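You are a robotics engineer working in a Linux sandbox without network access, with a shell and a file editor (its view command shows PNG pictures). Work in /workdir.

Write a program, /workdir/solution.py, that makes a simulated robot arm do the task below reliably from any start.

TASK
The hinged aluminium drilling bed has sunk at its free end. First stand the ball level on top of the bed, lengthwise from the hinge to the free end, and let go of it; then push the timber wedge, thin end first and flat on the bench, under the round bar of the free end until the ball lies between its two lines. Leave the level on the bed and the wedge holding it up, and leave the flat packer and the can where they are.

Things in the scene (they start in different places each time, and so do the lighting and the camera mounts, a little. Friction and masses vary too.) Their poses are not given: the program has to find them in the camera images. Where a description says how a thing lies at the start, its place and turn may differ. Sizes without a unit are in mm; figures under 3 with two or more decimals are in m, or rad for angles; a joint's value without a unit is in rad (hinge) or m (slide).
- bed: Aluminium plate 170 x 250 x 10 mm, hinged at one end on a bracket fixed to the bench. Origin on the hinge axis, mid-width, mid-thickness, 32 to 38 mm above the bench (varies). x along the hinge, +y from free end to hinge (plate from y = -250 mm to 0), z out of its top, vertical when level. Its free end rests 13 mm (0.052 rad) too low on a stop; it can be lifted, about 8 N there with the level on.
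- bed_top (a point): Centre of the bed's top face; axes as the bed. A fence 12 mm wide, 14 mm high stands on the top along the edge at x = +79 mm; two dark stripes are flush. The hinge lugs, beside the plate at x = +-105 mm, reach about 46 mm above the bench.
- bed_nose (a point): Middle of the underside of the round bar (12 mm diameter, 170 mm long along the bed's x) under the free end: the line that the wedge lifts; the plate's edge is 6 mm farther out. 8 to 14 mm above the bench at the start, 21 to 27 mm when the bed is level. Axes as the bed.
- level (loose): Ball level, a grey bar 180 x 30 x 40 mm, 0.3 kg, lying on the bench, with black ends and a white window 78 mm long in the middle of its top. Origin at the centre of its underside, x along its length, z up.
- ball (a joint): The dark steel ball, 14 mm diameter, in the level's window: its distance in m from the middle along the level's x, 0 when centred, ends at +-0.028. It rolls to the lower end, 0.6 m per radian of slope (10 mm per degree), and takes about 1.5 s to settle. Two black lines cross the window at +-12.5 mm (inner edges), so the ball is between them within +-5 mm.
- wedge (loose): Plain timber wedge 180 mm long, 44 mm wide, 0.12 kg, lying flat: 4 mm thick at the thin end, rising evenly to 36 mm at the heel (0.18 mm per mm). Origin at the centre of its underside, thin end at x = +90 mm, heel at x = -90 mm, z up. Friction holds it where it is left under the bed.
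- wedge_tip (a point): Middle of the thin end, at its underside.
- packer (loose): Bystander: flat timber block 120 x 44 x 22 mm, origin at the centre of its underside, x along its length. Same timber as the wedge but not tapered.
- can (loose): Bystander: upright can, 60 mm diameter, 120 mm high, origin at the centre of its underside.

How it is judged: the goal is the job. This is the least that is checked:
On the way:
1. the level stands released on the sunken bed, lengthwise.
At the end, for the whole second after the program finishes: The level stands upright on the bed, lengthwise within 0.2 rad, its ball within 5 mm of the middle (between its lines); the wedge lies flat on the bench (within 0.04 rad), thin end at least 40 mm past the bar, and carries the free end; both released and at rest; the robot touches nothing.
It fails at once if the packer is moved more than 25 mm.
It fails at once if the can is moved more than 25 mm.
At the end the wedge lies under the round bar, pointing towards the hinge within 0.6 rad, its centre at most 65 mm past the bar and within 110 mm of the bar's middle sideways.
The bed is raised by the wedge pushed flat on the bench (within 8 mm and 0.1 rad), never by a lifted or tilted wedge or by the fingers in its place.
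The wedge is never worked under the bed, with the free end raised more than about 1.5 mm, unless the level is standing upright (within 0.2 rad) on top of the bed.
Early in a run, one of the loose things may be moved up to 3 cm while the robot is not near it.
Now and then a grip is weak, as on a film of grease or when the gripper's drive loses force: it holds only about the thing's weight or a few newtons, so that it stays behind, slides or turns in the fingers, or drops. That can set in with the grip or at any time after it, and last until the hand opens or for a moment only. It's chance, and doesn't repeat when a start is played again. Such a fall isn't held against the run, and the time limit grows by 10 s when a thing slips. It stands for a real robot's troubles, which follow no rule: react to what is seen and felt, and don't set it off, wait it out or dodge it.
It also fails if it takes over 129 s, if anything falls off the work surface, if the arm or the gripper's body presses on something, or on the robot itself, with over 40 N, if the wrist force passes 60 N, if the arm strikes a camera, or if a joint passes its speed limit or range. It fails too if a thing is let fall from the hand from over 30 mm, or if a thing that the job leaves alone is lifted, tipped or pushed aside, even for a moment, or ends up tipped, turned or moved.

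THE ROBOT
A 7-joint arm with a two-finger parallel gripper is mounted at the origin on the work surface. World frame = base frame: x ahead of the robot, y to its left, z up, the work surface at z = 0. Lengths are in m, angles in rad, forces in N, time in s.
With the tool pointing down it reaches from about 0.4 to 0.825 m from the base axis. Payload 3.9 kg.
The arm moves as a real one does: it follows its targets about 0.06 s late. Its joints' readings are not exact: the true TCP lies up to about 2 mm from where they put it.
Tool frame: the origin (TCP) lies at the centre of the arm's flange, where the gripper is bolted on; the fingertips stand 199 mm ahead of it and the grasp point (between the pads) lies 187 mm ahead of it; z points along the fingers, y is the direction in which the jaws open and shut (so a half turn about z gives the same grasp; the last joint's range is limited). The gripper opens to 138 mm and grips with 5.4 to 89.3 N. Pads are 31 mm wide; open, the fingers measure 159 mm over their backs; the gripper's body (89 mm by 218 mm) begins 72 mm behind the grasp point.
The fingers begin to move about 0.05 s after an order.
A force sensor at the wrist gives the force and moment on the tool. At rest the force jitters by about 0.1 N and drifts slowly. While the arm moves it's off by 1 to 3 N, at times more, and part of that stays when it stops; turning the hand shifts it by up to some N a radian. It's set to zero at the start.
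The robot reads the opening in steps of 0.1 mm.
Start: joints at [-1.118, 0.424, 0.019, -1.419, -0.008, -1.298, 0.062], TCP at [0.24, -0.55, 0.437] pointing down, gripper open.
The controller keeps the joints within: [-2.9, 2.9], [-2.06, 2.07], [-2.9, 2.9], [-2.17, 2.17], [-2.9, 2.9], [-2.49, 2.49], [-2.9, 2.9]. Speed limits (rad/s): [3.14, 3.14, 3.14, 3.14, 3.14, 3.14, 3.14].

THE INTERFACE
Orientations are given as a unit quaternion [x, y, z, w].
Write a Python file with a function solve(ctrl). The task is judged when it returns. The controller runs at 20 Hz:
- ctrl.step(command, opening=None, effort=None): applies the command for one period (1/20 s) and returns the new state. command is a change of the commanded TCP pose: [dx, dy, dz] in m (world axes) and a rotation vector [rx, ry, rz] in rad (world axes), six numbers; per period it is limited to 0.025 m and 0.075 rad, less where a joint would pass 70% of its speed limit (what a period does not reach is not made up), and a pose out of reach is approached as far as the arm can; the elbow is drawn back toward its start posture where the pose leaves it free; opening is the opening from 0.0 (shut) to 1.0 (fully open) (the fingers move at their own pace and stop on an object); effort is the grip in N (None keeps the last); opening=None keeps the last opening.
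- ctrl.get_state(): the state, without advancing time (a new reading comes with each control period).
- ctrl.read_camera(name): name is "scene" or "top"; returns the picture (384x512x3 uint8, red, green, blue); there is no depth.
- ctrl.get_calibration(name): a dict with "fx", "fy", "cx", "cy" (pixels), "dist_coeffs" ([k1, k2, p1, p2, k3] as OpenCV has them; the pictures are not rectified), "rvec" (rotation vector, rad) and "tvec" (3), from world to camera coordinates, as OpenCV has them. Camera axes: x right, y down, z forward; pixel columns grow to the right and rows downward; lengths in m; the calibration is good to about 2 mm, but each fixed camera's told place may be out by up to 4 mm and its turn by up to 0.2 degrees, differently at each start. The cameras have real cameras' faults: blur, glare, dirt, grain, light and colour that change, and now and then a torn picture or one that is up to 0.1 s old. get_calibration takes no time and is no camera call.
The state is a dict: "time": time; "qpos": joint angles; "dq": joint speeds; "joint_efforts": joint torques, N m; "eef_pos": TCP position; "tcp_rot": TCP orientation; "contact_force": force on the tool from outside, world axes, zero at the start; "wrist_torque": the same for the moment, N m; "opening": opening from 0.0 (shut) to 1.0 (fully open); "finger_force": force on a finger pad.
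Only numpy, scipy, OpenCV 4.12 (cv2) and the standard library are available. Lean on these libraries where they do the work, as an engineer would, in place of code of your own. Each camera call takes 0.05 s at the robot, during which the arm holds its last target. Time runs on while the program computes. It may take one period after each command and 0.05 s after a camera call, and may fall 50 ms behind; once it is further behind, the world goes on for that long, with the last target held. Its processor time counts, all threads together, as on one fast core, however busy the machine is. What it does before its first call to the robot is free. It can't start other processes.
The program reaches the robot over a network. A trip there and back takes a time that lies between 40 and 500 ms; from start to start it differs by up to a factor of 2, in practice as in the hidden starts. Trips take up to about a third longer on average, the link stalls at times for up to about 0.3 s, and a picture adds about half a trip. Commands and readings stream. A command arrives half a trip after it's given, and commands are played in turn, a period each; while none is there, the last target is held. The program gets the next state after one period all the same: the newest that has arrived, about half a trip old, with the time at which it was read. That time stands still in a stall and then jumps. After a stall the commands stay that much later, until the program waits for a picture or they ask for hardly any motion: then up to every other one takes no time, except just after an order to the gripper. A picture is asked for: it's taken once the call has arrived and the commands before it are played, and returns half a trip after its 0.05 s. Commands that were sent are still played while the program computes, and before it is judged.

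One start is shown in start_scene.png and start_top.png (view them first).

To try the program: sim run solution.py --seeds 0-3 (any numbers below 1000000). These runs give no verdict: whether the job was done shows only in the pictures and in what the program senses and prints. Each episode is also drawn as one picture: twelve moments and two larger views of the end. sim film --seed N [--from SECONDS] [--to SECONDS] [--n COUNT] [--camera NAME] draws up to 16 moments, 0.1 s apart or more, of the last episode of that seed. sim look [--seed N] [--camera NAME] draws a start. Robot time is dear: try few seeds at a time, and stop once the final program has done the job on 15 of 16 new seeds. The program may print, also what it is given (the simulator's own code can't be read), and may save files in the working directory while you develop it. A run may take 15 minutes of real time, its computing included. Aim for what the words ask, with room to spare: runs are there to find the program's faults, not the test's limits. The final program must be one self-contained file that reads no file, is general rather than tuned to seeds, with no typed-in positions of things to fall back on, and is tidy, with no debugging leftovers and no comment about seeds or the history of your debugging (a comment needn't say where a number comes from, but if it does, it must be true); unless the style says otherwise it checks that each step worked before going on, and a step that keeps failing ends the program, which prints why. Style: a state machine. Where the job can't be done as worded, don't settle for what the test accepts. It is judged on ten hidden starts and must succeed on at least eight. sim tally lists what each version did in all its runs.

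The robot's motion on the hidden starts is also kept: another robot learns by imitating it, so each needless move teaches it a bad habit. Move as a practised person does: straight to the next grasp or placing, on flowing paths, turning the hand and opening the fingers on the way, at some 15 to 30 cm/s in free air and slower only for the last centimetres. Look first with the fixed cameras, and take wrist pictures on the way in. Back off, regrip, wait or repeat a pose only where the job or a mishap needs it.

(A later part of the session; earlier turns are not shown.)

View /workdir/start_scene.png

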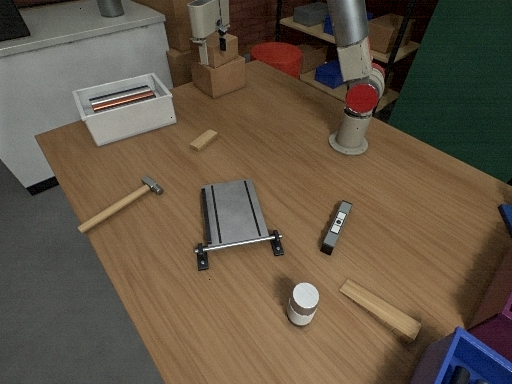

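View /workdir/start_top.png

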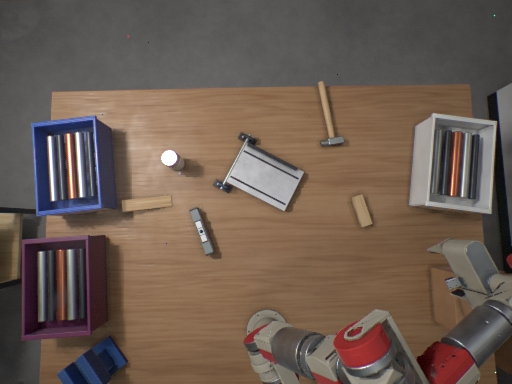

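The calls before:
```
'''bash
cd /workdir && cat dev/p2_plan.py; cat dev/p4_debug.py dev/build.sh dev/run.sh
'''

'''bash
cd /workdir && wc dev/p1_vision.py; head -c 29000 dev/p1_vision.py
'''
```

```text


# ---------------------------------------------------------------- planning
# A hand pose is (x, y, z, yaw, pitch) of the grasp point. The hand's frame has z up along the
# fingers and y across the jaws; a positive pitch leans the wrist towards +x.

GRASP_TO_FLANGE, GRASP_TO_WRIST, GRASP_TO_TIPS = 0.187, 0.331, 0.012
MAX_GAP, PAD_WIDTH, FINGER_THICKNESS = 0.138, 0.031, 0.0105
SHOULDER = np.array([0, 0, 0.234])
WRIST_REACH = (0.425, 0.86)
YAW_RANGE = 2.6
PERIOD = 0.05
SPEED, TURN_SPEED, VERTICAL_SPEED = 0.30, 1.3, 0.22
ACCELERATION = 0.8


def hand_rotation(poses):
    return Rotation.from_euler("ZY", np.asarray(poses)[..., 3:5])


def hand_to_world(poses, points):
    """Points (m, 3) fixed to the hand, at each of the poses (n, 5): (n, m, 3)."""
    poses = np.atleast_2d(poses)
    return points @ hand_rotation(poses).as_matrix().transpose(0, 2, 1) + poses[:, None, :3]


def lattice(xs, ys, zs):
    return np.array(list(itertools.product(xs, ys, zs)), float)


def hand_points(gap):
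    """The lower surfaces of the fingers, the gripper's body and the bracket on its -x side."""
    sides = [sign * (gap / 2 + t) for sign in (-1, 1) for t in (0, FINGER_THICKNESS)]
    return np.r_[lattice((-PAD_WIDTH / 2, PAD_WIDTH / 2), sides, (-GRASP_TO_TIPS, 0.02)),
                 lattice((-0.031, 0.031), np.linspace(-0.109, 0.109, 9), (0.070, 0.115)),
                 lattice((0,), np.linspace(-0.109, 0.109, 5), (0.070,)),
                 lattice((-0.063,), (-0.017, 0.017), (0.070, 0.11))]


def underside(length, width):
    return lattice(np.linspace(-length / 2, length / 2, 9), (-width / 2, width / 2), (0,))


def clearance(points, boxes):
    return np.min([box.distance(points).min(-1) for box in boxes], 0)


def crowding(clear):
    """The cost of a clearance, in the planner's unit of about one second."""
    return 100 * np.maximum(0.016 - clear, 0) + 1500 * np.maximum(0.007 - clear, 0)


def within_turn(poses):
    """The poses with the yaw that is nearest to the middle of the last joint's range."""
    poses = np.array(poses, float)
    azimuth = np.arctan2(poses[..., 1], poses[..., 0])
    poses[..., 3] = azimuth + wrap(poses[..., 3] - azimuth)
    return poses


def strain(poses):
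    """The cost of hand poses that are out of the arm's comfortable range."""
    poses = np.atleast_2d(poses)
    reach = np.linalg.norm(hand_to_world(poses, np.array([[0, 0, GRASP_TO_WRIST]]))[:, 0] - SHOULDER, axis=1)
    turn = np.abs(poses[:, 3] - np.arctan2(poses[:, 1], poses[:, 0]))
    return (300 * np.maximum(np.maximum(WRIST_REACH[0] - reach, reach - WRIST_REACH[1]), 0)
            + 100 * np.maximum(turn - YAW_RANGE, 0))


@dataclass
class Grip:
    """Where the hand holds a thing, in the thing's frame."""
    x: float
    z: float
    flip: float
    pitch: float
    gap: float

    def hand_pose(self, pose, floor=0.0, slope=0.0):
        """The hand's pose when the thing lies at pose, on a floor that rises by slope along the thing's x."""
        return within_turn([*to_world(pose, [self.x - slope * self.z, 0]), floor + self.z + slope * self.x,
                            pose[2] + self.flip, self.pitch - slope * np.cos(self.flip)])

    def in_hand(self, points):
        return Rotation.from_euler("ZY", [self.flip, self.pitch]).inv().apply(points - [self.x, 0, self.z])


def grips(places, tip_height, width):
    """Every way of taking a bar across its width that is worth a look, with what it costs by itself."""
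    options = []
    for (x, cost), flip, pitch, slack in itertools.product(places, (0, np.pi), np.arange(-4, 5) * 0.15, (0.04, 0.024)):
        z = tip_height + GRASP_TO_TIPS * np.cos(pitch) + PAD_WIDTH / 2 * abs(np.sin(pitch))
        options.append((Grip(x, z, flip, pitch, width + slack), cost + 3 * abs(pitch) + 25 * (0.04 - slack)))
    return [option[0] for option in options], np.array([option[1] for option in options])


def hand_clearance(poses, gaps, boxes):
    clear = np.zeros(len(poses))
    for gap in set(gaps):
        chosen = np.array(gaps) == gap
        clear[chosen] = clearance(hand_to_world(poses[chosen], hand_points(gap)), boxes)
    return clear


def roomy_gap(pose, least, most, boxes):
    """The widest opening within the range that does not crowd the fingers' neighbours."""
    gaps = np.linspace(least, most, 5)
    clear = hand_clearance(np.tile(pose, (5, 1)), gaps, boxes)
    cramped = np.nonzero(clear < min(clear[0] - 0.0005, 0.018))[0]
    return float(gaps[cramped[0] - 1] if len(cramped) else most)


def choose_grip(options, costs, picks, places, start, boxes):
    """Index of the best grip, given the hand's pose at picking and at placing for each."""
    clear = hand_clearance(picks, [grip.gap for grip in options], boxes)
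    turning = (0.5 * np.abs(picks[:, 3] - start[3]) + np.abs(places[:, 3] - picks[:, 3])) / TURN_SPEED
    index = int(np.argmin(costs + crowding(clear) + strain(picks) + strain(places) + 0.5 * turning))
    debug('grip', options[index], 'clear', clear[index], strain(picks[index]), strain(places[index]))
    if clear[index] < 0:
        raise Mishap("there is no room for the hand")
    return index


def plan_level(world, start):
    """The grip on the level, the hand's poses at picking and placing, and the level's pose on the bed."""
    pose = world.poses["level"]
    foot = world.level_foot(pose)
    options, costs = grips([(x, 30 * abs(x)) for x in np.arange(-4, 5) * 0.015], 0.009, LEVEL_WIDTH)
    picks = np.array([grip.hand_pose(pose, foot(0), foot(1) - foot(0)) for grip in options] * 2)
    goals = [compose(world.poses["bed"], 0.004, 0, yaw) for yaw in (0, np.pi)]
    places = np.array([grip.hand_pose(goal, bed_top(0.004), slope)
                       for goal, slope in zip(goals, (BED_SAG, -BED_SAG)) for grip in options])
    options, boxes = options * 2, world.obstacles("level")
    costs = np.tile(costs, 2) + crowding(clearance(hand_to_world(places, hand_points(0.07)), world.obstacles("level", "bed")))
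    index = choose_grip(options, costs, picks, places, start, boxes)
    # A wide opening still takes the level in if it is nudged after the last look.
    grip = replace(options[index], gap=roomy_gap(picks[index], options[index].gap, LEVEL_WIDTH + 0.07, boxes))
    return grip, picks[index], places[index], goals[2 * index // len(options)]


def slid(world, pose, depth):
    """The wedge's pose after sliding along its own axis to the given depth."""
    return compose(pose, depth - world.wedge_depth(pose))


HEEL_GRIP_X = -0.074
ENTRY_DEPTH = -0.018


def plan_entry(world, final_depth):
    """Where to set the wedge down: square to the bar's middle, unless something lies in its run-up."""
    grip = Grip(HEEL_GRIP_X, 0.018, 0, 0, WEDGE_WIDTH)
    points = np.r_[hand_points(WEDGE_WIDTH + 0.012), grip.in_hand(underside(WEDGE_LENGTH, WEDGE_WIDTH))]
    boxes = world.obstacles("wedge", "bed", "level")
    lines = lattice((BAR_X,), np.arange(-6, 7) * 0.01, np.arange(-5, 6) * 0.09)
    entries = np.array([slid(world, compose(world.poses["bed"], *line), ENTRY_DEPTH) for line in lines])
    hands = np.array([grip.hand_pose(entry) for entry in entries])
    forward = np.c_[heading(entries[:, 2]), np.zeros((len(entries), 3))]
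    runs = [hands + forward * run for run in np.linspace(0, final_depth - ENTRY_DEPTH, 5)]
    clear = np.min([clearance(hand_to_world(run, points), boxes) for run in runs], 0)
    index = np.argmin(crowding(clear) + strain(runs[-1]) + 8 * np.abs(lines[:, 1]) + 2 * np.abs(lines[:, 2]))
    debug('entry', lines[index], clear[index])
    if clear[index] < 0:
        raise Mishap("there is no room for the wedge in front of the bed")
    return entries[index]


def plan_wedge(world, start, entry, final_depth, must_push):
    """The grip on the wedge, the hand's pose for it, and whether the wedge can be driven home in that grip."""
    places = [(x, 10 * (x - HEEL_GRIP_X)) for x in (HEEL_GRIP_X, -0.06, -0.045, -0.025, -0.005, 0.015)]
    options, costs = grips(places, 0.006, WEDGE_WIDTH)
    home = slid(world, entry, final_depth)
    picks, entries, homes = (np.array([grip.hand_pose(pose) for grip in options])
                             for pose in (world.poses["wedge"], entry, home))
    points = hand_points(WEDGE_WIDTH + 0.012)
    at_home = clearance(hand_to_world(homes, points), world.boxes("bed", "level"))
    at_entry = clearance(hand_to_world(entries, points), world.obstacles("wedge"))
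    pushing = crowding(at_home + 0.001) + strain(homes)
    regrip = np.inf if must_push else 6
    costs = costs + crowding(at_entry) + np.minimum(pushing, regrip)
    index = choose_grip(options, costs, picks, entries, start, world.obstacles("wedge"))
    debug('home', at_home[index], at_entry[index])
    return options[index], picks[index], pushing[index] < regrip


def ease(share):
    """0 to 1 with a smooth start and stop; the peak rate is 1.5."""
    share = np.clip(share, 0, 1)
    return share * share * (3 - 2 * share)


def glide(share):
    """Like ease, but gentler at both ends; the peak rate is 1.875."""
    share = np.clip(share, 0, 1)
    return share ** 3 * (10 - 15 * share + 6 * share ** 2)


def duration(distance, speed):
    return max(1.875 * abs(distance) / speed, np.sqrt(5.8 * abs(distance) / ACCELERATION), PERIOD)


def travelled(poses):
    """Distance covered up to each pose, counting a turn as the distance that would take as long."""
    steps = np.diff(poses, axis=0) * [1, 1, 0, SPEED / TURN_SPEED, SPEED / TURN_SPEED]
    return np.r_[0, np.cumsum(np.linalg.norm(steps, axis=1) + 1e-9)]


def progress(length):
    """Distance covered at each period: speed up, cruise, slow down."""
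    cruise = max(length / SPEED, PERIOD)
    ramp = min(0.7, np.sqrt(0.7 * cruise))
    total = max(cruise, ramp) + ramp
    times = np.arange(int(total / PERIOD) + 2) * PERIOD
    done = np.cumsum(ease(times / ramp) * ease((total - times) / ramp))
    return length * done / done[-1]


def route(start, goal, share, via, turning, run_up):
    """A sweep about the base. Optionally it is drawn towards the radius via, the hand turns only
    between the two shares in turning, and the goal is approached from the offset run_up."""
    (r0, a0), (r1, a1) = ((np.hypot(p[0], p[1]), np.arctan2(p[1], p[0])) for p in (start, goal))
    radius = r0 + (r1 - r0) * share
    if via:
        radius += (via - radius) * (1 - np.abs(2 * share - 1) ** 3)
    turned = share if turning is None else ease((share - turning[0]) / (turning[1] - turning[0]))
    poses = start + (goal - start) * turned[:, None]
    poses[:, 2] = start[2] + (goal[2] - start[2]) * share
    poses[:, :2] = radius[:, None] * heading(a0 + (a1 - a0) * share)
    if run_up:
        poses[:, :2] += np.outer(15 * share ** 5 * (1 - share), run_up)
    return poses


def safe_heights(poses, points, boxes, lift):
    """How high the hand has to be at each of the poses; at the two ends it may rise and sink on the spot."""
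    level = poses * [1, 1, 0, 1, 1]
    swept = hand_to_world(level, points)
    away = [np.linalg.norm(swept - swept[end], axis=2).max(1) for end in (0, -1)]
    margin = np.minimum(0.006 + 0.3 * np.minimum(*away), 0.025)
    heights = np.zeros(len(poses))
    for box in boxes:
        near = box.sideways(poses) < 0.22
        over = box.sideways(swept[near]) < margin[near, None]
        heights[near] = np.maximum(heights[near], np.where(over, box.height + 0.018 - swept[near, :, 2], 0).max(1))
    for end, distance in zip((0, -1), away):
        floor = poses[end, 2] + np.minimum(lift, 1.5 * distance)
        heights = np.maximum(heights, np.where(distance < 0.05, floor, min(poses[[0, -1], 2]) + lift) * (lift > 0))
    return np.where(np.minimum(*away) < 0.0015, 0, heights)


def climb(needed, low, high, speed):
    """Periods of head start, and the smooth rise from low to high that stays above the needed heights."""
    quickest = duration(high - low, speed)
    slowest = min(2.5 * quickest, 0.8 * len(needed) * PERIOD)
    trials = [(0, time) for time in np.linspace(slowest, quickest, 5) if time > quickest]
    for delay, time in trials + [(delay, quickest) for delay in range(int(quickest / PERIOD) + 2)]:
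        rise = low + (high - low) * glide(np.arange(400) * PERIOD / time)
        if np.all(rise[delay:delay + len(needed)] >= needed - 1e-6):
            break
    return delay, rise, int(time / PERIOD) + 1


def plan_path(start, goal, points, boxes, load=None, spared=(), run_up=None):
    """Hand poses, one a period: an arc that rises no higher than it must.

    A load is carried just off the floor and, if there is a way round, not over the spared boxes.
    """
    lift = 0 if load is None else 0.022
    body = points if load is None else np.r_[points, load]
    span = np.hypot(*(goal - start)[:2])

    def cost(shape):
        poses = route(start, goal, np.linspace(0, 1, 22), *shape)
        heights = safe_heights(poses, body, boxes, lift)
        poses[1:-1, 2] = np.maximum(poses[1:-1, 2], heights.max())
        total = travelled(poses)[-1] / SPEED + 0.15 * sum(map(bool, shape)) + strain(poses).max()
        total += (8 if load is None else 25) * max(heights.max() - max(start[2], goal[2]), 0)
        for box in spared:
            total += 40 * np.clip(0.015 - box.sideways(hand_to_world(poses[2:-2], load)).min(), 0, 0.03)
        return total
    vias = (None, 0.40, 0.45, 0.54) if span > 0.2 else (None,)
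    turnings = (None, (0, 0.55), (0.45, 1)) if span > 0.2 and load is not None else (None,)
    shape = min(itertools.product(vias, turnings, {None, run_up if span > 0.2 else None}), key=cost)

    shares = np.linspace(0, 1, 60)
    done = travelled(route(start, goal, shares, *shape))
    poses = route(start, goal, np.interp(progress(done[-1]), done, shares), *shape)
    needed = safe_heights(poses, body, boxes, lift)
    top = max(needed.max(), start[2], goal[2])
    # The arm strays sideways when it starts or stops briskly, so it is slower in tight places.
    speeds = np.interp(clearance(hand_to_world([start, goal], points), boxes), (0.008, 0.017), (0.1, VERTICAL_SPEED))
    before, rise, rising = climb(needed, start[2], top, speeds[0])
    after, fall, falling = climb(needed[::-1], goal[2], top, speeds[1])
    after += max(0, max(rising, falling) - (before + len(poses) + after))
    poses = np.r_[np.repeat(poses[:1], before, 0), poses, np.repeat(poses[-1:], after, 0)]
    poses[:, 2] = rise[:len(poses)] + fall[:len(poses)][::-1] - top
    debug('path', shape, 'top', top, 'n', len(poses), before, after)
    return poses


def straight(start, goal, speed):
    count = int(duration(np.linalg.norm((goal - start) * [1, 1, 1, 0.2, 0.2]), speed) / PERIOD) + 1
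    return start + (goal - start) * glide(np.arange(1, count + 1) / count)[:, None]


import pickle, time
np.set_printoptions(precision=4, suppress=True, linewidth=220)
LOG = {'steps': [], 'pics': [], 'text': []}
JOB = []
def debug(*a):
    line = ('%.2f ' % JOB[0].arm.state['time'] if JOB else '') + ' '.join('%.4f' % x if isinstance(x, float) else str(x) for x in a)
    LOG['text'].append(line)
    if not JOB and VERBOSE: print(line)
VERBOSE = True
def trace(arm): LOG['steps'].append((arm.pose.copy(), arm.measured(), arm.state, len(LOG['text'])))
def snap(job, name, picture, view): LOG['pics'].append((name, picture, view.hidden.copy(), job.arm.state, dict(job.world.poses), view.camera.matrix.copy()))
def solve(ctrl):
    job = Job(ctrl); JOB.append(job); LOG['cal'] = {n: ctrl.get_calibration(n) for n in ('top', 'scene')}
    try:
        job.run()
    finally:
        name = 'data/run_%d.pkl' % time.time_ns()
        pickle.dump(LOG, open(name, 'wb')); print(name)
cd /workdir/dev
cat p1_vision.py p2_plan.py p3_job.py p4_debug.py > devsol.py
cat p1_vision.py p2_plan.py p3_job.py | grep -vE '^\s*(debug|trace|snap)\(' > ../solution.py
cd /workdir; sim run dev/devsol.py --seeds $1 > /tmp/o.txt; python3 - <<'P'
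import re,os
t=open('/tmp/o.txt').read()
for blk in re.split(r'(?=^seed \d+:)',t,flags=re.M):
    m=re.match(r'seed (\d+):',blk); f=re.search(r'data/run_\d+.pkl',blk)
    if m and f: os.rename(f.group(0),'data/r%s.pkl'%m.group(1))
print(re.sub(r' *data/run_\d+.pkl\n','',t))
P
```

```text
  660  3826 31609 dev/p1_vision.py
"""Level a hinged drilling bed with a ball level and a timber wedge.

The two fixed cameras locate everything by fitting edge models, a small planner picks grasps and
paths that keep clear of the bystanders, and a state machine (class Job) does the work.
Lengths are in m, angles in rad; a planar pose is (x, y, yaw) on the bench.
"""
import copy
import itertools
from collections import Counter, deque
from contextlib import suppress
from dataclasses import dataclass, replace

import cv2
import numpy as np
from scipy.optimize import least_squares
from scipy.spatial.transform import Rotation
from scipy.special import ndtr

cv2.setNumThreads(1)

# The bed's frame here: origin under the middle of the plate, x towards the hinge.
BED_LENGTH, BED_WIDTH = 0.250, 0.170
BED_SAG = 0.052
BED_TOP_AT_HINGE = 0.040
BAR_X, BAR_BELOW_TOP = -0.119, 0.016
LEVEL_LENGTH, LEVEL_WIDTH, LEVEL_HEIGHT = 0.180, 0.030, 0.040
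WEDGE_LENGTH, WEDGE_WIDTH, WEDGE_TIP, WEDGE_HEEL = 0.180, 0.044, 0.004, 0.036
WEDGE_SLOPE = (WEDGE_HEEL - WEDGE_TIP) / WEDGE_LENGTH
BALL_PER_RAD, BALL_END = 0.6, 0.028
BALL_PER_PUSH = BALL_PER_RAD * WEDGE_SLOPE / (BED_LENGTH / 2 - BAR_X)
PACKER_LENGTH, PACKER_HEIGHT = 0.120, 0.022
CAN_RADIUS, CAN_HEIGHT = 0.030, 0.120
# The work area: both sides of the bench are for storage, and the hand keeps out of them below
# STORAGE_HEIGHT. Each entry is (from this x on, half width of the free bench).
WORK_AREA = ((0.0, 0.61), (0.455, 0.57))
STORAGE_HEIGHT = 0.13


def wrap(angle):
    return (angle + np.pi) % (2 * np.pi) - np.pi


def heading(yaw):
    return np.stack([np.cos(yaw), np.sin(yaw)], -1)


def to_world(pose, points):
    """Points (..., 2 or 3) in the frame of a planar pose, in world coordinates."""
    points = np.array(points, float)
    c, s = np.cos(pose[2]), np.sin(pose[2])
    points[..., :2] = points[..., :2] @ np.array([[c, s], [-s, c]]) + pose[:2]
    return points


def to_local(pose, points):
    points = np.array(points, float)
    c, s = np.cos(pose[2]), np.sin(pose[2])
    points[..., :2] = (points[..., :2] - pose[:2]) @ np.array([[c, -s], [s, c]])
    return points


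def compose(pose, x=0.0, y=0.0, yaw=0.0):
    return np.r_[to_world(pose, [x, y]), pose[2] + yaw]


def bed_top(x, sag=BED_SAG):
    """Height of the plate's top at x in the bed's frame."""
    return BED_TOP_AT_HINGE - sag * (BED_LENGTH / 2 - x)


# ---------------------------------------------------------------- pictures

class Camera:
    def __init__(self, name, calibration):
        c = calibration
        self.name = name
        self.matrix = np.array([[c["fx"], 0, c["cx"]], [0, c["fy"], c["cy"]], [0, 0, 1.0]])
        self.distortion = np.asarray(c["dist_coeffs"], float)
        self.rvec, self.tvec = np.asarray(c["rvec"], float), np.asarray(c["tvec"], float)
        self.rotation = cv2.Rodrigues(self.rvec)[0]
        self.position = -self.rotation.T @ self.tvec

    def project(self, points):
        points = np.ascontiguousarray(points, float)
        pixels = cv2.projectPoints(points.reshape(-1, 3), self.rvec, self.tvec, self.matrix, self.distortion)[0]
        return pixels.reshape(points.shape[:-1] + (2,))

    def depth(self, points):
        return np.asarray(points) @ self.rotation[2] + self.tvec[2]

    def rectify(self, image, origin, along, across, size):
        """The picture resampled on a plane: pixel (column, row) shows origin + column * along + row * across."""
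        plane = self.rotation @ np.column_stack([along, across, origin])
        plane[:, 2] += self.tvec
        maps = cv2.initUndistortRectifyMap(self.matrix, self.distortion, np.linalg.inv(plane), np.eye(3), size,
                                           cv2.CV_32FC1)
        return cv2.remap(image, *maps, cv2.INTER_LINEAR, borderMode=cv2.BORDER_REPLICATE)

    def correct(self, seen_at, true_at):
        """Shift the principal point so that what was seen at one place is seen at the other."""
        self.matrix[:2, 2] += self.project(seen_at) - self.project(true_at)


class View:
    """One picture as brightness and warmth (red against blue), with their gradients."""

    def __init__(self, camera, picture):
        self.camera = camera
        self.grey = picture.astype(np.float32) @ np.float32([0.3, 0.55, 0.15])
        log = np.log(picture.astype(np.float32) + 20)
        self.features = cv2.GaussianBlur(cv2.merge([np.log(self.grey + 20), log[..., 0] - log[..., 2]]), (0, 0), 0.6)
        self.gradient = cv2.merge([cv2.Scharr(self.features, -1, *d, scale=1 / 32) for d in ((1, 0), (0, 1))])
        self.hidden = np.zeros(picture.shape[:2], np.uint8)

    def hide(self, capsules):
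        """Mask what lies behind the capsules (start, end, radius)."""
        for start, end, radius in capsules:
            centres = np.linspace(start, end, 2 + int(2.5 * np.linalg.norm(end - start) / radius))
            depths = self.camera.depth(centres)
            offsets = np.linalg.norm(centres - self.camera.position, axis=1)
            for pixel, depth, offset in zip(self.camera.project(centres), depths, offsets):
                if depth > 0.55 * offset:
                    size = self.camera.matrix[0, 0] * radius / depth
                    cv2.circle(self.hidden, tuple(int(v) for v in pixel.round()), int(size + 1), 1, -1)

    def hide_solid(self, corners):
        hull = cv2.convexHull(self.camera.project(corners).round().astype(np.int32))
        cv2.fillConvexPoly(self.hidden, hull, 1)

    def copy(self):
        twin = copy.copy(self)
        twin.hidden = self.hidden.copy()
        return twin


# ---------------------------------------------------------------- edge models

@dataclass
class Edge:
    """Seen from above, the face lies left of start -> end. Polarity +1: that face is the brighter side."""
    start: np.ndarray
    end: np.ndarray
    polarity: int = 0
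    weight: float = 1.0


def outline(corners, polarity=0, weight=1.0):
    return [Edge(a, b, polarity, weight) for a, b in zip(corners, np.roll(corners, -1, 0))]


def rectangle(x0, x1, y0, y1, height):
    return np.array([[x, y, height(x)] for x, y in ((x0, y0), (x1, y0), (x1, y1), (x0, y1))])


@dataclass
class Model:
    """An upright prism given by its top and foot corners, plus marks that are seen from every side."""
    top: np.ndarray
    foot: np.ndarray
    polarity: int = 0
    marks: tuple = ()

    def edges(self, eye):
        """The edges seen from the point eye, given in the model's frame."""
        edges = outline(self.top, self.polarity) + list(self.marks)
        sides = np.roll(self.foot, -1, 0) - self.foot
        normals = np.cross(sides, [0, 0, 1]) / np.linalg.norm(sides, axis=1)[:, None]
        sight = eye - self.foot
        facing = np.sum(normals * sight, 1) / np.linalg.norm(sight, axis=1)
        rise = self.top[:, 2] - self.foot[:, 2]
        breadth = np.clip(facing * (rise + np.roll(rise, -1)) / 2 / 0.008, 0, 1)
        for i, edge in enumerate(outline(self.foot)):
            if breadth[i] > 0.4:
                edges.append(replace(edge, weight=0.6 * breadth[i]))
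            if (facing[i] > 0) != (facing[i - 1] > 0) and rise[i] > 0.015:
                edges.append(Edge(self.foot[i], self.top[i], 0, 0.6))
        return edges


def block_model(length, width, top, foot=lambda x: 0.0, polarity=0, marks=()):
    extent = (-length / 2, length / 2, -width / 2, width / 2)
    return Model(rectangle(*extent, top), rectangle(*extent, foot), polarity, marks)


@dataclass
class Outline:
    """A model whose edges do not depend on the viewpoint."""
    fixed: list

    def edges(self, eye):
        return self.fixed


def level_model(foot=lambda x: 0.0):
    def top(x):
        return foot(x) + LEVEL_HEIGHT
    return block_model(LEVEL_LENGTH - 0.004, LEVEL_WIDTH, top, foot,
                       marks=outline(rectangle(-0.039, 0.039, -0.0105, 0.0105, top), 1, 2.0))


def bed_model():
    """The free end, the side without the fence, the stripes and the feet of the hinge lugs."""
    plate = outline(rectangle(-BED_LENGTH / 2, BED_LENGTH / 2, -BED_WIDTH / 2, BED_WIDTH / 2, bed_top))
    edges = [plate[2], replace(plate[3], weight=1.5)]
    for side in (-1, 1):
        edges += outline(rectangle(-0.115, 0.115, side * 0.055 - 0.004, side * 0.055 + 0.004, bed_top), -1, 0.5)[::2]
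        edges += outline(rectangle(0.090, 0.160, side * 0.105 - 0.014, side * 0.105 + 0.014, lambda x: 0.006), -1)
    return Outline(edges)


def can_model():
    ring = 1.03 * CAN_RADIUS * heading(np.arange(10) * np.pi / 5)
    return Model(np.c_[ring, np.full(10, CAN_HEIGHT)], np.c_[ring, np.zeros(10)])


MODELS = {
    "bed": bed_model(),
    "level": level_model(),
    "wedge": block_model(WEDGE_LENGTH, WEDGE_WIDTH, lambda x: (WEDGE_TIP + WEDGE_HEEL) / 2 - WEDGE_SLOPE * x, polarity=1),
    "packer": block_model(PACKER_LENGTH, WEDGE_WIDTH, lambda x: PACKER_HEIGHT, polarity=1),
    "can": can_model(),
    "hammer": block_model(0.026, 0.092, lambda x: 0.027,
                          marks=outline(rectangle(0.02, 0.245, -0.012, 0.012, lambda x: 0.02), 1)[:3]),
}


class EdgeMatch:
    """Scores small changes of a model's pose by the picture's gradients across its edges."""
    PIECE, SAMPLES = 0.036, 5
    CONTRAST = 0.05

    def __init__(self, view, model, pose):
        self.view = view
        camera = view.camera
        pieces, polarity, weight = [], [], []
        for edge in model.edges(to_local(pose, camera.position)):
            length = np.linalg.norm(edge.end - edge.start)
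            count = max(1, round(length / self.PIECE))
            inset = min(0.003 / length, 0.15)
            points = edge.start + np.linspace(inset, 1 - inset, count * self.SAMPLES)[:, None] * (edge.end - edge.start)
            pieces += np.split(points, count)
            polarity += [edge.polarity] * count
            weight += [edge.weight * (length / count) ** 0.5] * count
        nudges = np.r_[np.zeros((1, 3)), np.eye(3) * 1e-3]
        pixels = camera.project([to_world(pose + nudge, pieces) for nudge in nudges])
        self.pixels = pixels[0].astype(np.float32).ravel()
        self.jacobian = ((pixels[1:] - pixels[0]) / 1e-3).astype(np.float32).reshape(3, -1)
        along = pixels[0, :, -1] - pixels[0, :, 0]
        self.inward = (along[:, ::-1] * [1, -1] / np.linalg.norm(along, axis=1)[:, None]).astype(np.float32)
        self.polarity = np.float32(polarity)
        self.weight = np.float32(weight) / np.sum(weight)

    def sample(self, image, changes, interpolation):
        where = (self.pixels + np.float32(changes) @ self.jacobian).reshape(len(changes), -1, 2)
        values = cv2.remap(image, where, None, interpolation).astype(np.float32, copy=False)
        return cv2.resize(values, (len(self.weight), len(changes)), interpolation=cv2.INTER_AREA)

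    def score(self, changes):
        """For each change, the weighted sum of the visible edges' scores, and the sum of their weights."""
        g = self.sample(self.view.gradient, changes, cv2.INTER_LINEAR)
        bright, warm = (g[..., k] * self.inward[:, 0] + g[..., k + 2] * self.inward[:, 1] for k in (0, 1))
        strength = np.hypot(np.where(bright * self.polarity < 0, 0.3 * bright, bright), warm * (self.polarity >= 0))
        visible = self.sample(self.view.hidden, changes, cv2.INTER_NEAREST) < 0.3
        return (visible * strength / (strength + self.CONTRAST)) @ self.weight, visible @ self.weight


@dataclass
class Fit:
    """The score runs from 0 to 1; visible is 1 for each view that shows the whole thing."""
    pose: np.ndarray
    score: float
    visible: float


def fit_model(views, model, pose, span):
    """Coarse-to-fine search in all the views at once, within span (along, across, yaw) of a planar pose."""
    doubt, neutral_score = 0.08, 0.4
    pose, span = np.array(pose, float), np.array(span, float)
    step = np.where(span > [0.02, 0.02, 0.12], [0.004, 0.004, 0.045], [0.003, 0.003, 0.035])
    for stage in range(3):
        if stage < 2:
            matches, origin = [EdgeMatch(view, model, pose) for view in views], pose
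        axes = [s * np.arange(-n, n + 1) for s, n in zip(step, np.round(span / step))]
        changes = to_world(np.r_[0, 0, pose[2]], np.stack(np.meshgrid(*axes), -1).reshape(-1, 3)) + (pose - origin)
        total, visible = np.sum([match.score(changes) for match in matches], 0)
        scores = (total + doubt * neutral_score) / (visible + doubt)
        best = scores.argmax()
        pose = origin + changes[best]
        span, step = np.minimum(step, span), step / 3
    return Fit(pose, float(scores[best]), float(visible[best]))


def read_ball(view, pose, foot):
    """The ball's place along the level at this pose, and its standard error; None if it cannot be read.

    A blurred drawing of the window is fitted to the picture, so the cameras' calibration drops out.
    """
    camera = view.camera
    spots = to_world(pose, [[x, y, foot(x) + LEVEL_HEIGHT] for x, y in ((0, 0), (0.01, 0), (0, 0.01))])
    centre, along, across = camera.project(spots)
    axes = np.column_stack([along - centre, across - centre]) / 0.01
    inverse = np.linalg.inv(axes)
    pixels = np.stack(np.meshgrid(*[np.arange(-36, 37)] * 2), -1).reshape(-1, 2) + centre.round().astype(int)
    nearness = (camera.depth(spots[0]) - camera.depth(spots[1])) / 0.01 / camera.depth(spots[0])
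    flat = (pixels - centre) @ inverse.T
    flat /= 1 + nearness * flat[:, :1]
    keep = (np.abs(flat) < [0.058, 0.012]).all(1) & (pixels >= 0).all(1) & (pixels < view.grey.shape[::-1]).all(1)
    columns, rows = pixels[keep].T
    if keep.sum() < 50 or view.hidden[rows, columns].mean() > 0.05:
        return None
    flat, grey = flat[keep], view.grey[rows, columns].astype(float)
    radius = 0.007 * camera.matrix[0, 0] / camera.depth(spots[0])

    def drawing(params):
        ball, shift, blur = params[0], params[1:3], params[3]
        x, y = (flat - shift / 1000).T
        blur_x, blur_y = blur * np.linalg.norm(inverse, axis=1)

        def band(v, half, spread):
            return ndtr((half - v) / spread) - ndtr((-half - v) / spread)
        window = band(y, 0.0105, blur_y)
        distance = np.linalg.norm(np.c_[x - ball / 1000, y] @ axes.T, axis=1)
        disc = ndtr((radius - distance) / blur)
        layers = np.c_[disc, band(x, 0.039, blur_x) * window, band(x, 0.043, blur_x) * band(y, 0.013, blur_y),
                       band(np.abs(x) - 0.0135, 0.001, blur_x) * window * (1 - disc), np.ones_like(x), x]
        shades = np.linalg.lstsq(layers, grey, rcond=None)[0]
        return layers @ shades - grey, shades

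    def misfit(params):
        residual, shades = drawing(params)
        return np.sum(residual ** 2) if shades[0] < 0 < shades[1] else np.inf
    start = min((np.array([ball, shift, 0, 0.7]) for ball in range(-28, 29, 7) for shift in (-4, 0, 4)), key=misfit)
    fit = least_squares(lambda params: drawing(params)[0], start, bounds=([-33, -9, -6, 0.3], [33, 9, 6, 2]),
                        x_scale=[1, 1, 1, 0.2], xtol=1e-3, ftol=1e-4)
    residual, shades = drawing(fit.x)
    if np.std(residual) > 0.55 * np.std(grey) or not shades[0] < -0.3 * shades[1] < 0:
        return None
    error = np.std(residual) * np.sqrt(np.linalg.pinv(fit.jac.T @ fit.jac)[0, 0])
    return fit.x[0] / 1000, float(np.hypot(2 * error, 0.4)) / 1000


# ---------------------------------------------------------------- coarse search over the bench

class Patches:
    """Means over rectangles, for every position of a frame laid on the bench at one yaw."""
    CELL, MARGIN = 0.005, 40

    def __init__(self, image):
        self.channels = cv2.split(image)
        self.filtered = {}

    def mean(self, channel, x, y, length, width):
        size = tuple(2 * int(v / self.CELL / 2) + 1 for v in (length, width))
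        if (channel, size) not in self.filtered:
            self.filtered[channel, size] = cv2.blur(self.channels[channel], size)
        image = self.filtered[channel, size]
        row, column = self.MARGIN + round(y / self.CELL), self.MARGIN + round(x / self.CELL)
        rows, columns = (n - 2 * self.MARGIN for n in image.shape)
        return image[row:row + rows, column:column + columns]

    def bright(self, *rectangle):
        return self.mean(0, *rectangle)

    def grey(self, *rectangle):
        return self.mean(1, *rectangle)

    def rim(self, channel, length, width, gap=0.008):
        """Inside minus outside along the four sides of a centred rectangle; the long sides in halves."""
        steps = []
        for sign in (1, -1):
            for x in (-length / 4, length / 4):
                strips = [self.mean(channel, x, sign * (width / 2 + d), 0.4 * length, 0.01) for d in (-gap, gap)]
                steps.append(strips[0] - strips[1])
            strips = [self.mean(channel, sign * (length / 2 + d), 0, 0.01, 0.75 * width) for d in (-1.6 * gap, 1.6 * gap)]
            steps.append(strips[0] - strips[1])
        return steps


def agreement(contrasts, scale):
    """Near 1 if every contrast is well above the scale; one strong contrast cannot stand in for the rest."""
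    return sum(c / (np.abs(c) + scale) for c in contrasts) / len(contrasts)


def bed_cue(p):
    return agreement(p.rim(1, BED_LENGTH, BED_WIDTH, 0.012), 0.3)


def level_cue(p):
    window = [p.bright(x, 0, 0.02, 0.015) - p.bright(np.copysign(0.06, x), 0, 0.035, 0.015) for x in (-0.025, 0.025)]
    window += [np.minimum(*(p.bright(x, 0, 0.02, 0.015) for x in (-0.025, 0.025))) - p.bright(0, 0, 0.015, 0.015)]
    flanks = [p.grey(x, 0, 0.07, 0.015) - p.grey(x, y, 0.07, 0.01) for x in (-0.045, 0.045) for y in (-0.03, 0.03)]
    return (agreement(window, 0.1) + agreement(flanks, 0.2)) / 2


def timber_cue(length):
    def cue(p):
        return agreement(p.rim(0, length, WEDGE_WIDTH), 0.06) - np.maximum(p.grey(0, 0, length - 0.02, 0.03) - 0.55, 0)
    return cue


def can_cue(p):
    return agreement(p.rim(1, 0.08, 0.05, 0.012), 0.3)


def hammer_cue(sign):
    def cue(p):
        head = [p.grey(0, y, 0.02, 0.035) - p.grey(x, y, 0.01, 0.035) for x in (-0.03, 0.03) for y in (-0.025, 0.025)]
        handle = [p.bright(sign * x, 0, 0.09, 0.015) - p.bright(sign * x, y, 0.09, 0.01)
                  for x in (0.07, 0.18) for y in (-0.025, 0.025)]
        wooden = np.maximum(p.grey(sign * 0.12, 0, 0.18, 0.015) - 0.55, 0)
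        return (agreement(head, 0.2) + agreement(handle, 0.06)) / 2 - wooden
    return cue


class Survey:
    """Candidate poses for every kind of thing, over the part of the bench that the arm works on."""
    X_RANGE, Y_RANGE = (0.20, 0.85), (-0.57, 0.57)
    HEIGHT = 0.025
    CUES = {"bed": [(bed_cue, 0)], "level": [(level_cue, 0)],
            "wedge": [(timber_cue(WEDGE_LENGTH), 0)], "packer": [(timber_cue(PACKER_LENGTH), 0)],
            "can": [(can_cue, 0)], "hammer": [(hammer_cue(1), 0), (hammer_cue(-1), np.pi)]}

    def __init__(self, view, kinds):
        cell, margin = Patches.CELL, Patches.MARGIN
        features = view.features.copy()
        corners = np.array(list(itertools.product(self.X_RANGE, self.Y_RANGE)))
        bench = view.camera.rectify(features, [*corners[0], 0], [0.01, 0, 0], [0, 0.01, 0],
                                    tuple(int(v / 0.01) for v in corners[3] - corners[0]))
        features[..., 1] = np.clip(1 - features[..., 1] / max(np.median(bench[..., 1]), 0.1), -0.5, 1.2)
        self.eye = view.camera.position
        self.peaks = {kind: [] for kind in kinds}
        for yaw in np.arange(20) * np.pi / 20:
            frame = np.array([0, 0, yaw])
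            low, high = (f(to_local(frame, corners), 0) for f in (np.min, np.max))
            size = tuple(int(v / cell) + 2 * margin for v in high - low)
            patches = Patches(view.camera.rectify(
                features, to_world(frame, [*(low - margin * cell), self.HEIGHT]),
                to_world(frame, [cell, 0, 0]), to_world(frame, [0, cell, 0]), size))
            for kind in kinds:
                for cue, flip in self.CUES[kind]:
                    score = cue(patches)
                    rows, columns = np.nonzero((score > 0.3) & (score == cv2.dilate(score, np.ones((9, 9)))))
                    xy = to_world(frame, low + np.c_[columns, rows] * cell)
                    inside = np.all((xy > corners[0]) & (xy < corners[3]), 1)
                    self.peaks[kind] += [(s, np.r_[p, yaw + flip]) for s, p in zip(score[rows, columns][inside], xy[inside])]

    def candidates(self, kind, count, height=HEIGHT, accept=lambda pose: True):
        """The best poses that lie apart, for a thing whose visible part is at the given height."""
        poses = []
        for _, pose in sorted(self.peaks[kind], key=lambda peak: -peak[0]):
            share = (height - self.HEIGHT) / (self.eye[2] - self.HEIGHT)
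            pose = np.r_[pose[:2] + share * (self.eye[:2] - pose[:2]), pose[2]]
            if all(np.hypot(*(pose - p)[:2]) > 0.025 for p in poses) and accept(pose):
                poses.append(pose)
            if len(poses) == count:
                break
        return poses


# ---------------------------------------------------------------- what is where

@dataclass
class Box:
    """An upright obstacle with a rectangular footprint, rounded off by a radius."""
    pose: np.ndarray
    length: float
    width: float
    height: float
    radius: float = 0.0

    def sideways(self, points):
        outside = np.abs(to_local(self.pose, points[..., :2])) - [self.length / 2, self.width / 2]
        x, y = outside[..., 0], outside[..., 1]
        return np.hypot(np.maximum(x, 0), np.maximum(y, 0)) + np.minimum(np.maximum(x, y), 0) - self.radius

    def corners(self):
        extent = np.array([-1, 1, -1, 1]) * (np.repeat([self.length, self.width], 2) / 2 + self.radius)
        return to_world(self.pose, np.r_[rectangle(*extent, lambda x: 0), rectangle(*extent, lambda x: self.height)])

    def distance(self, points):
        sideways, above = self.sideways(points), points[..., 2] - self.height
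        return np.hypot(np.maximum(sideways, 0), np.maximum(above, 0)) + np.minimum(np.maximum(sideways, above), 0)


# Boxes of each thing in its own frame: centre x, centre y, length, width, height[, radius].
SHAPES = {
    "bed": [(0.003, 0, BED_LENGTH + 0.006, BED_WIDTH, 0.044), (0.010, -0.079, 0.215, 0.012, 0.057),
            (0.125, 0, 0.036, 0.24, 0.050), (0.125, 0.105, 0.07, 0.03, 0.012), (0.125, -0.105, 0.07, 0.03, 0.012)],
    "level": [(0, 0, LEVEL_LENGTH, LEVEL_WIDTH, LEVEL_HEIGHT), (0, 0, 0.07, 0.014, LEVEL_HEIGHT + 0.007)],
    "wedge": [(-0.045, 0, 0.09, WEDGE_WIDTH, WEDGE_HEEL), (0.045, 0, 0.09, WEDGE_WIDTH, 0.020)],
    "packer": [(0, 0, PACKER_LENGTH, WEDGE_WIDTH, PACKER_HEIGHT)],
    "can": [(0, 0, 0, 0, CAN_HEIGHT, CAN_RADIUS)],
    "hammer": [(0, 0, 0.028, 0.096, 0.030), (0.125, 0, 0.245, 0.026, 0.028)],
}


class Mishap(Exception):
    """A step did not work out; the job looks again and carries on from what it finds."""


class NotSeen(Mishap):
    """A thing is not where it was, or not to be seen at all."""


class World:
    """The planar poses of the things, as the cameras last saw them."""
    GOOD_SCORE, SURE_SCORE = 0.49, 0.60
    TRIM = (0.003, 0.003, 0.035)

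    def __init__(self):
        self.poses = {}
        self.aligned = False

    def boxes(self, *kinds):
        boxes = []
        for kind in kinds:
            for x, y, *size in SHAPES[kind] if kind in self.poses else []:
                boxes.append(Box(compose(self.poses[kind], x, y), *size))
                if kind == "level" and self.on_bed(self.poses[kind]):
                    boxes[-1].height += BED_TOP_AT_HINGE
        return boxes

    def obstacles(self, *but):
        sides = [Box(np.array([x + 0.5, side * (y + 0.2), 0]), 1, 0.4, STORAGE_HEIGHT)
                 for x, y in WORK_AREA for side in (-1, 1)]
        return self.boxes(*(kind for kind in SHAPES if kind not in but)) + sides

    def in_bed_frame(self, pose):
        return np.r_[to_local(self.poses["bed"], pose[:2]), wrap(pose[2] - self.poses["bed"][2])]

    def on_bed(self, pose):
        return bool(np.all(np.abs(self.in_bed_frame(pose)[:2]) < [BED_LENGTH / 2, BED_WIDTH / 2]))

    def level_foot(self, pose, sag=BED_SAG):
        """Height of the level's underside along its length."""
        if not self.on_bed(pose):
            return lambda x: 0.0
        return lambda x: bed_top(self.in_bed_frame(compose(pose, x))[0], sag)

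    def level_in_place(self):
        x, y, yaw = self.in_bed_frame(self.poses["level"])
        return -0.03 < x < 0.027 and abs(y) < 0.045 and abs(np.sin(yaw)) < 0.1

    def wedge_depth(self, pose):
        """How far the thin end has passed the bar, along the wedge's more advanced side."""
        x, _, yaw = self.in_bed_frame(compose(pose, WEDGE_LENGTH / 2))
        return (x - BAR_X) / np.cos(yaw) + WEDGE_WIDTH / 2 * abs(np.tan(yaw))

    def wedge_lined_up(self):
        pose = self.poses["wedge"]
        x, y, yaw = self.in_bed_frame(pose)
        return (abs(yaw) < 0.52 and abs(y + (BAR_X - x) * np.tan(yaw)) < 0.07
                and -0.035 < self.wedge_depth(pose) < 0.165)

    def fit(self, views, kind, pose, span=(0.012, 0.012, 0.1), sag=BED_SAG):
        model = level_model(self.level_foot(pose, sag)) if kind == "level" else MODELS[kind]
        return fit_model(views, model, pose, (*span[:2], 0 if kind == "can" else span[2]))

    def best(self, views, kind, poses):
        fit = max((self.fit(views, kind, pose) for pose in poses), key=lambda f: f.score, default=None)
        if fit is None or fit.score < self.GOOD_SCORE:
            raise NotSeen(f"the {kind} is not to be seen")
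        return fit.pose

    def clear_of(self, *kinds):
        boxes = self.boxes(*kinds)
        return lambda pose: all(box.sideways(pose[:2]) > 0.012 for box in boxes)

    def align(self, top, scene):
        """Bring the cameras to agree on the bed and the level, sharing their difference between them."""
        on_top = np.array([self.poses[kind][:2] for kind in ("bed", "level")])
        fits = [self.fit([scene], kind, self.poses[kind], (0.018, 0.018, 0.035)) for kind in ("bed", "level")]
        weights = [max(fit.score - 0.45, 0.01) for fit in fits]
        place = np.r_[np.average(on_top, 0, weights), 0.035]
        difference = np.r_[np.average([fit.pose[:2] for fit in fits] - on_top, 0, weights), 0]
        top.camera.correct(place, place + 0.4 * difference)
        scene.camera.correct(place + difference, place + 0.4 * difference)
        for kind in ("bed", "level"):
            self.poses[kind] = self.fit([top, scene], kind, self.poses[kind] + 0.4 * difference, self.TRIM).pose
        self.aligned = True

    def survey(self, views):
        """Search the whole bench for everything. The bed is fixed, so it is looked for only once."""
        top, scene = views
        search = Survey(top, Survey.CUES)
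        if not self.aligned:
            self.poses["bed"] = self.best([top], "bed", [compose(pose, yaw=yaw) for yaw in (0, np.pi)
                                                         for pose in search.candidates("bed", 1, 0.033)])
        levels = search.candidates("level", 3, LEVEL_HEIGHT, self.clear_of("bed"))
        if self.aligned:
            levels += search.candidates("level", 3, LEVEL_HEIGHT + bed_top(0), self.on_bed) + [self.poses["level"]]
        self.poses["level"] = self.best(views if self.aligned else [top], "level", levels)
        if not self.aligned:
            self.align(top, scene)
        self.poses["can"] = self.best(views, "can", search.candidates("can", 3, 0.06, self.clear_of("bed", "level")))
        with suppress(NotSeen):  # The hammer is no part of the job, only an obstacle if it is there.
            self.poses["hammer"] = self.best(
                views, "hammer", search.candidates("hammer", 2, accept=self.clear_of("bed", "level", "can")))
        if not ("wedge" in self.poses and self.wedge_lined_up() and self.track(views, "wedge")):
            self.find_timber(views, search)

    def find_timber(self, views, search):
        """Tell the wedge from the packer, and its thin end from its heel."""
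        free = self.clear_of("can", "hammer", "level", "bed")
        wedges, packers = [], []
        for view in views:
            search = search or Survey(view, ("wedge", "packer"))
            wedges += [self.fit(views, "wedge", compose(pose, yaw=yaw))
                       for pose in search.candidates("wedge", 3, 0.02, free) for yaw in (0, np.pi)]
            packers += [self.fit(views, "packer", pose) for pose in search.candidates("packer", 3, 0.02, free)]
            pairs = [(w, p) for w in wedges for p in packers if np.hypot(*(w.pose - p.pose)[:2]) > 0.06]
            pair = max(pairs, key=lambda fits: fits[0].score + fits[1].score, default=())
            score = min((fit.score for fit in pair), default=0)
            if score > self.SURE_SCORE:
                break
            search = None
        if score < self.GOOD_SCORE - 0.03:
            raise NotSeen("the wedge
```

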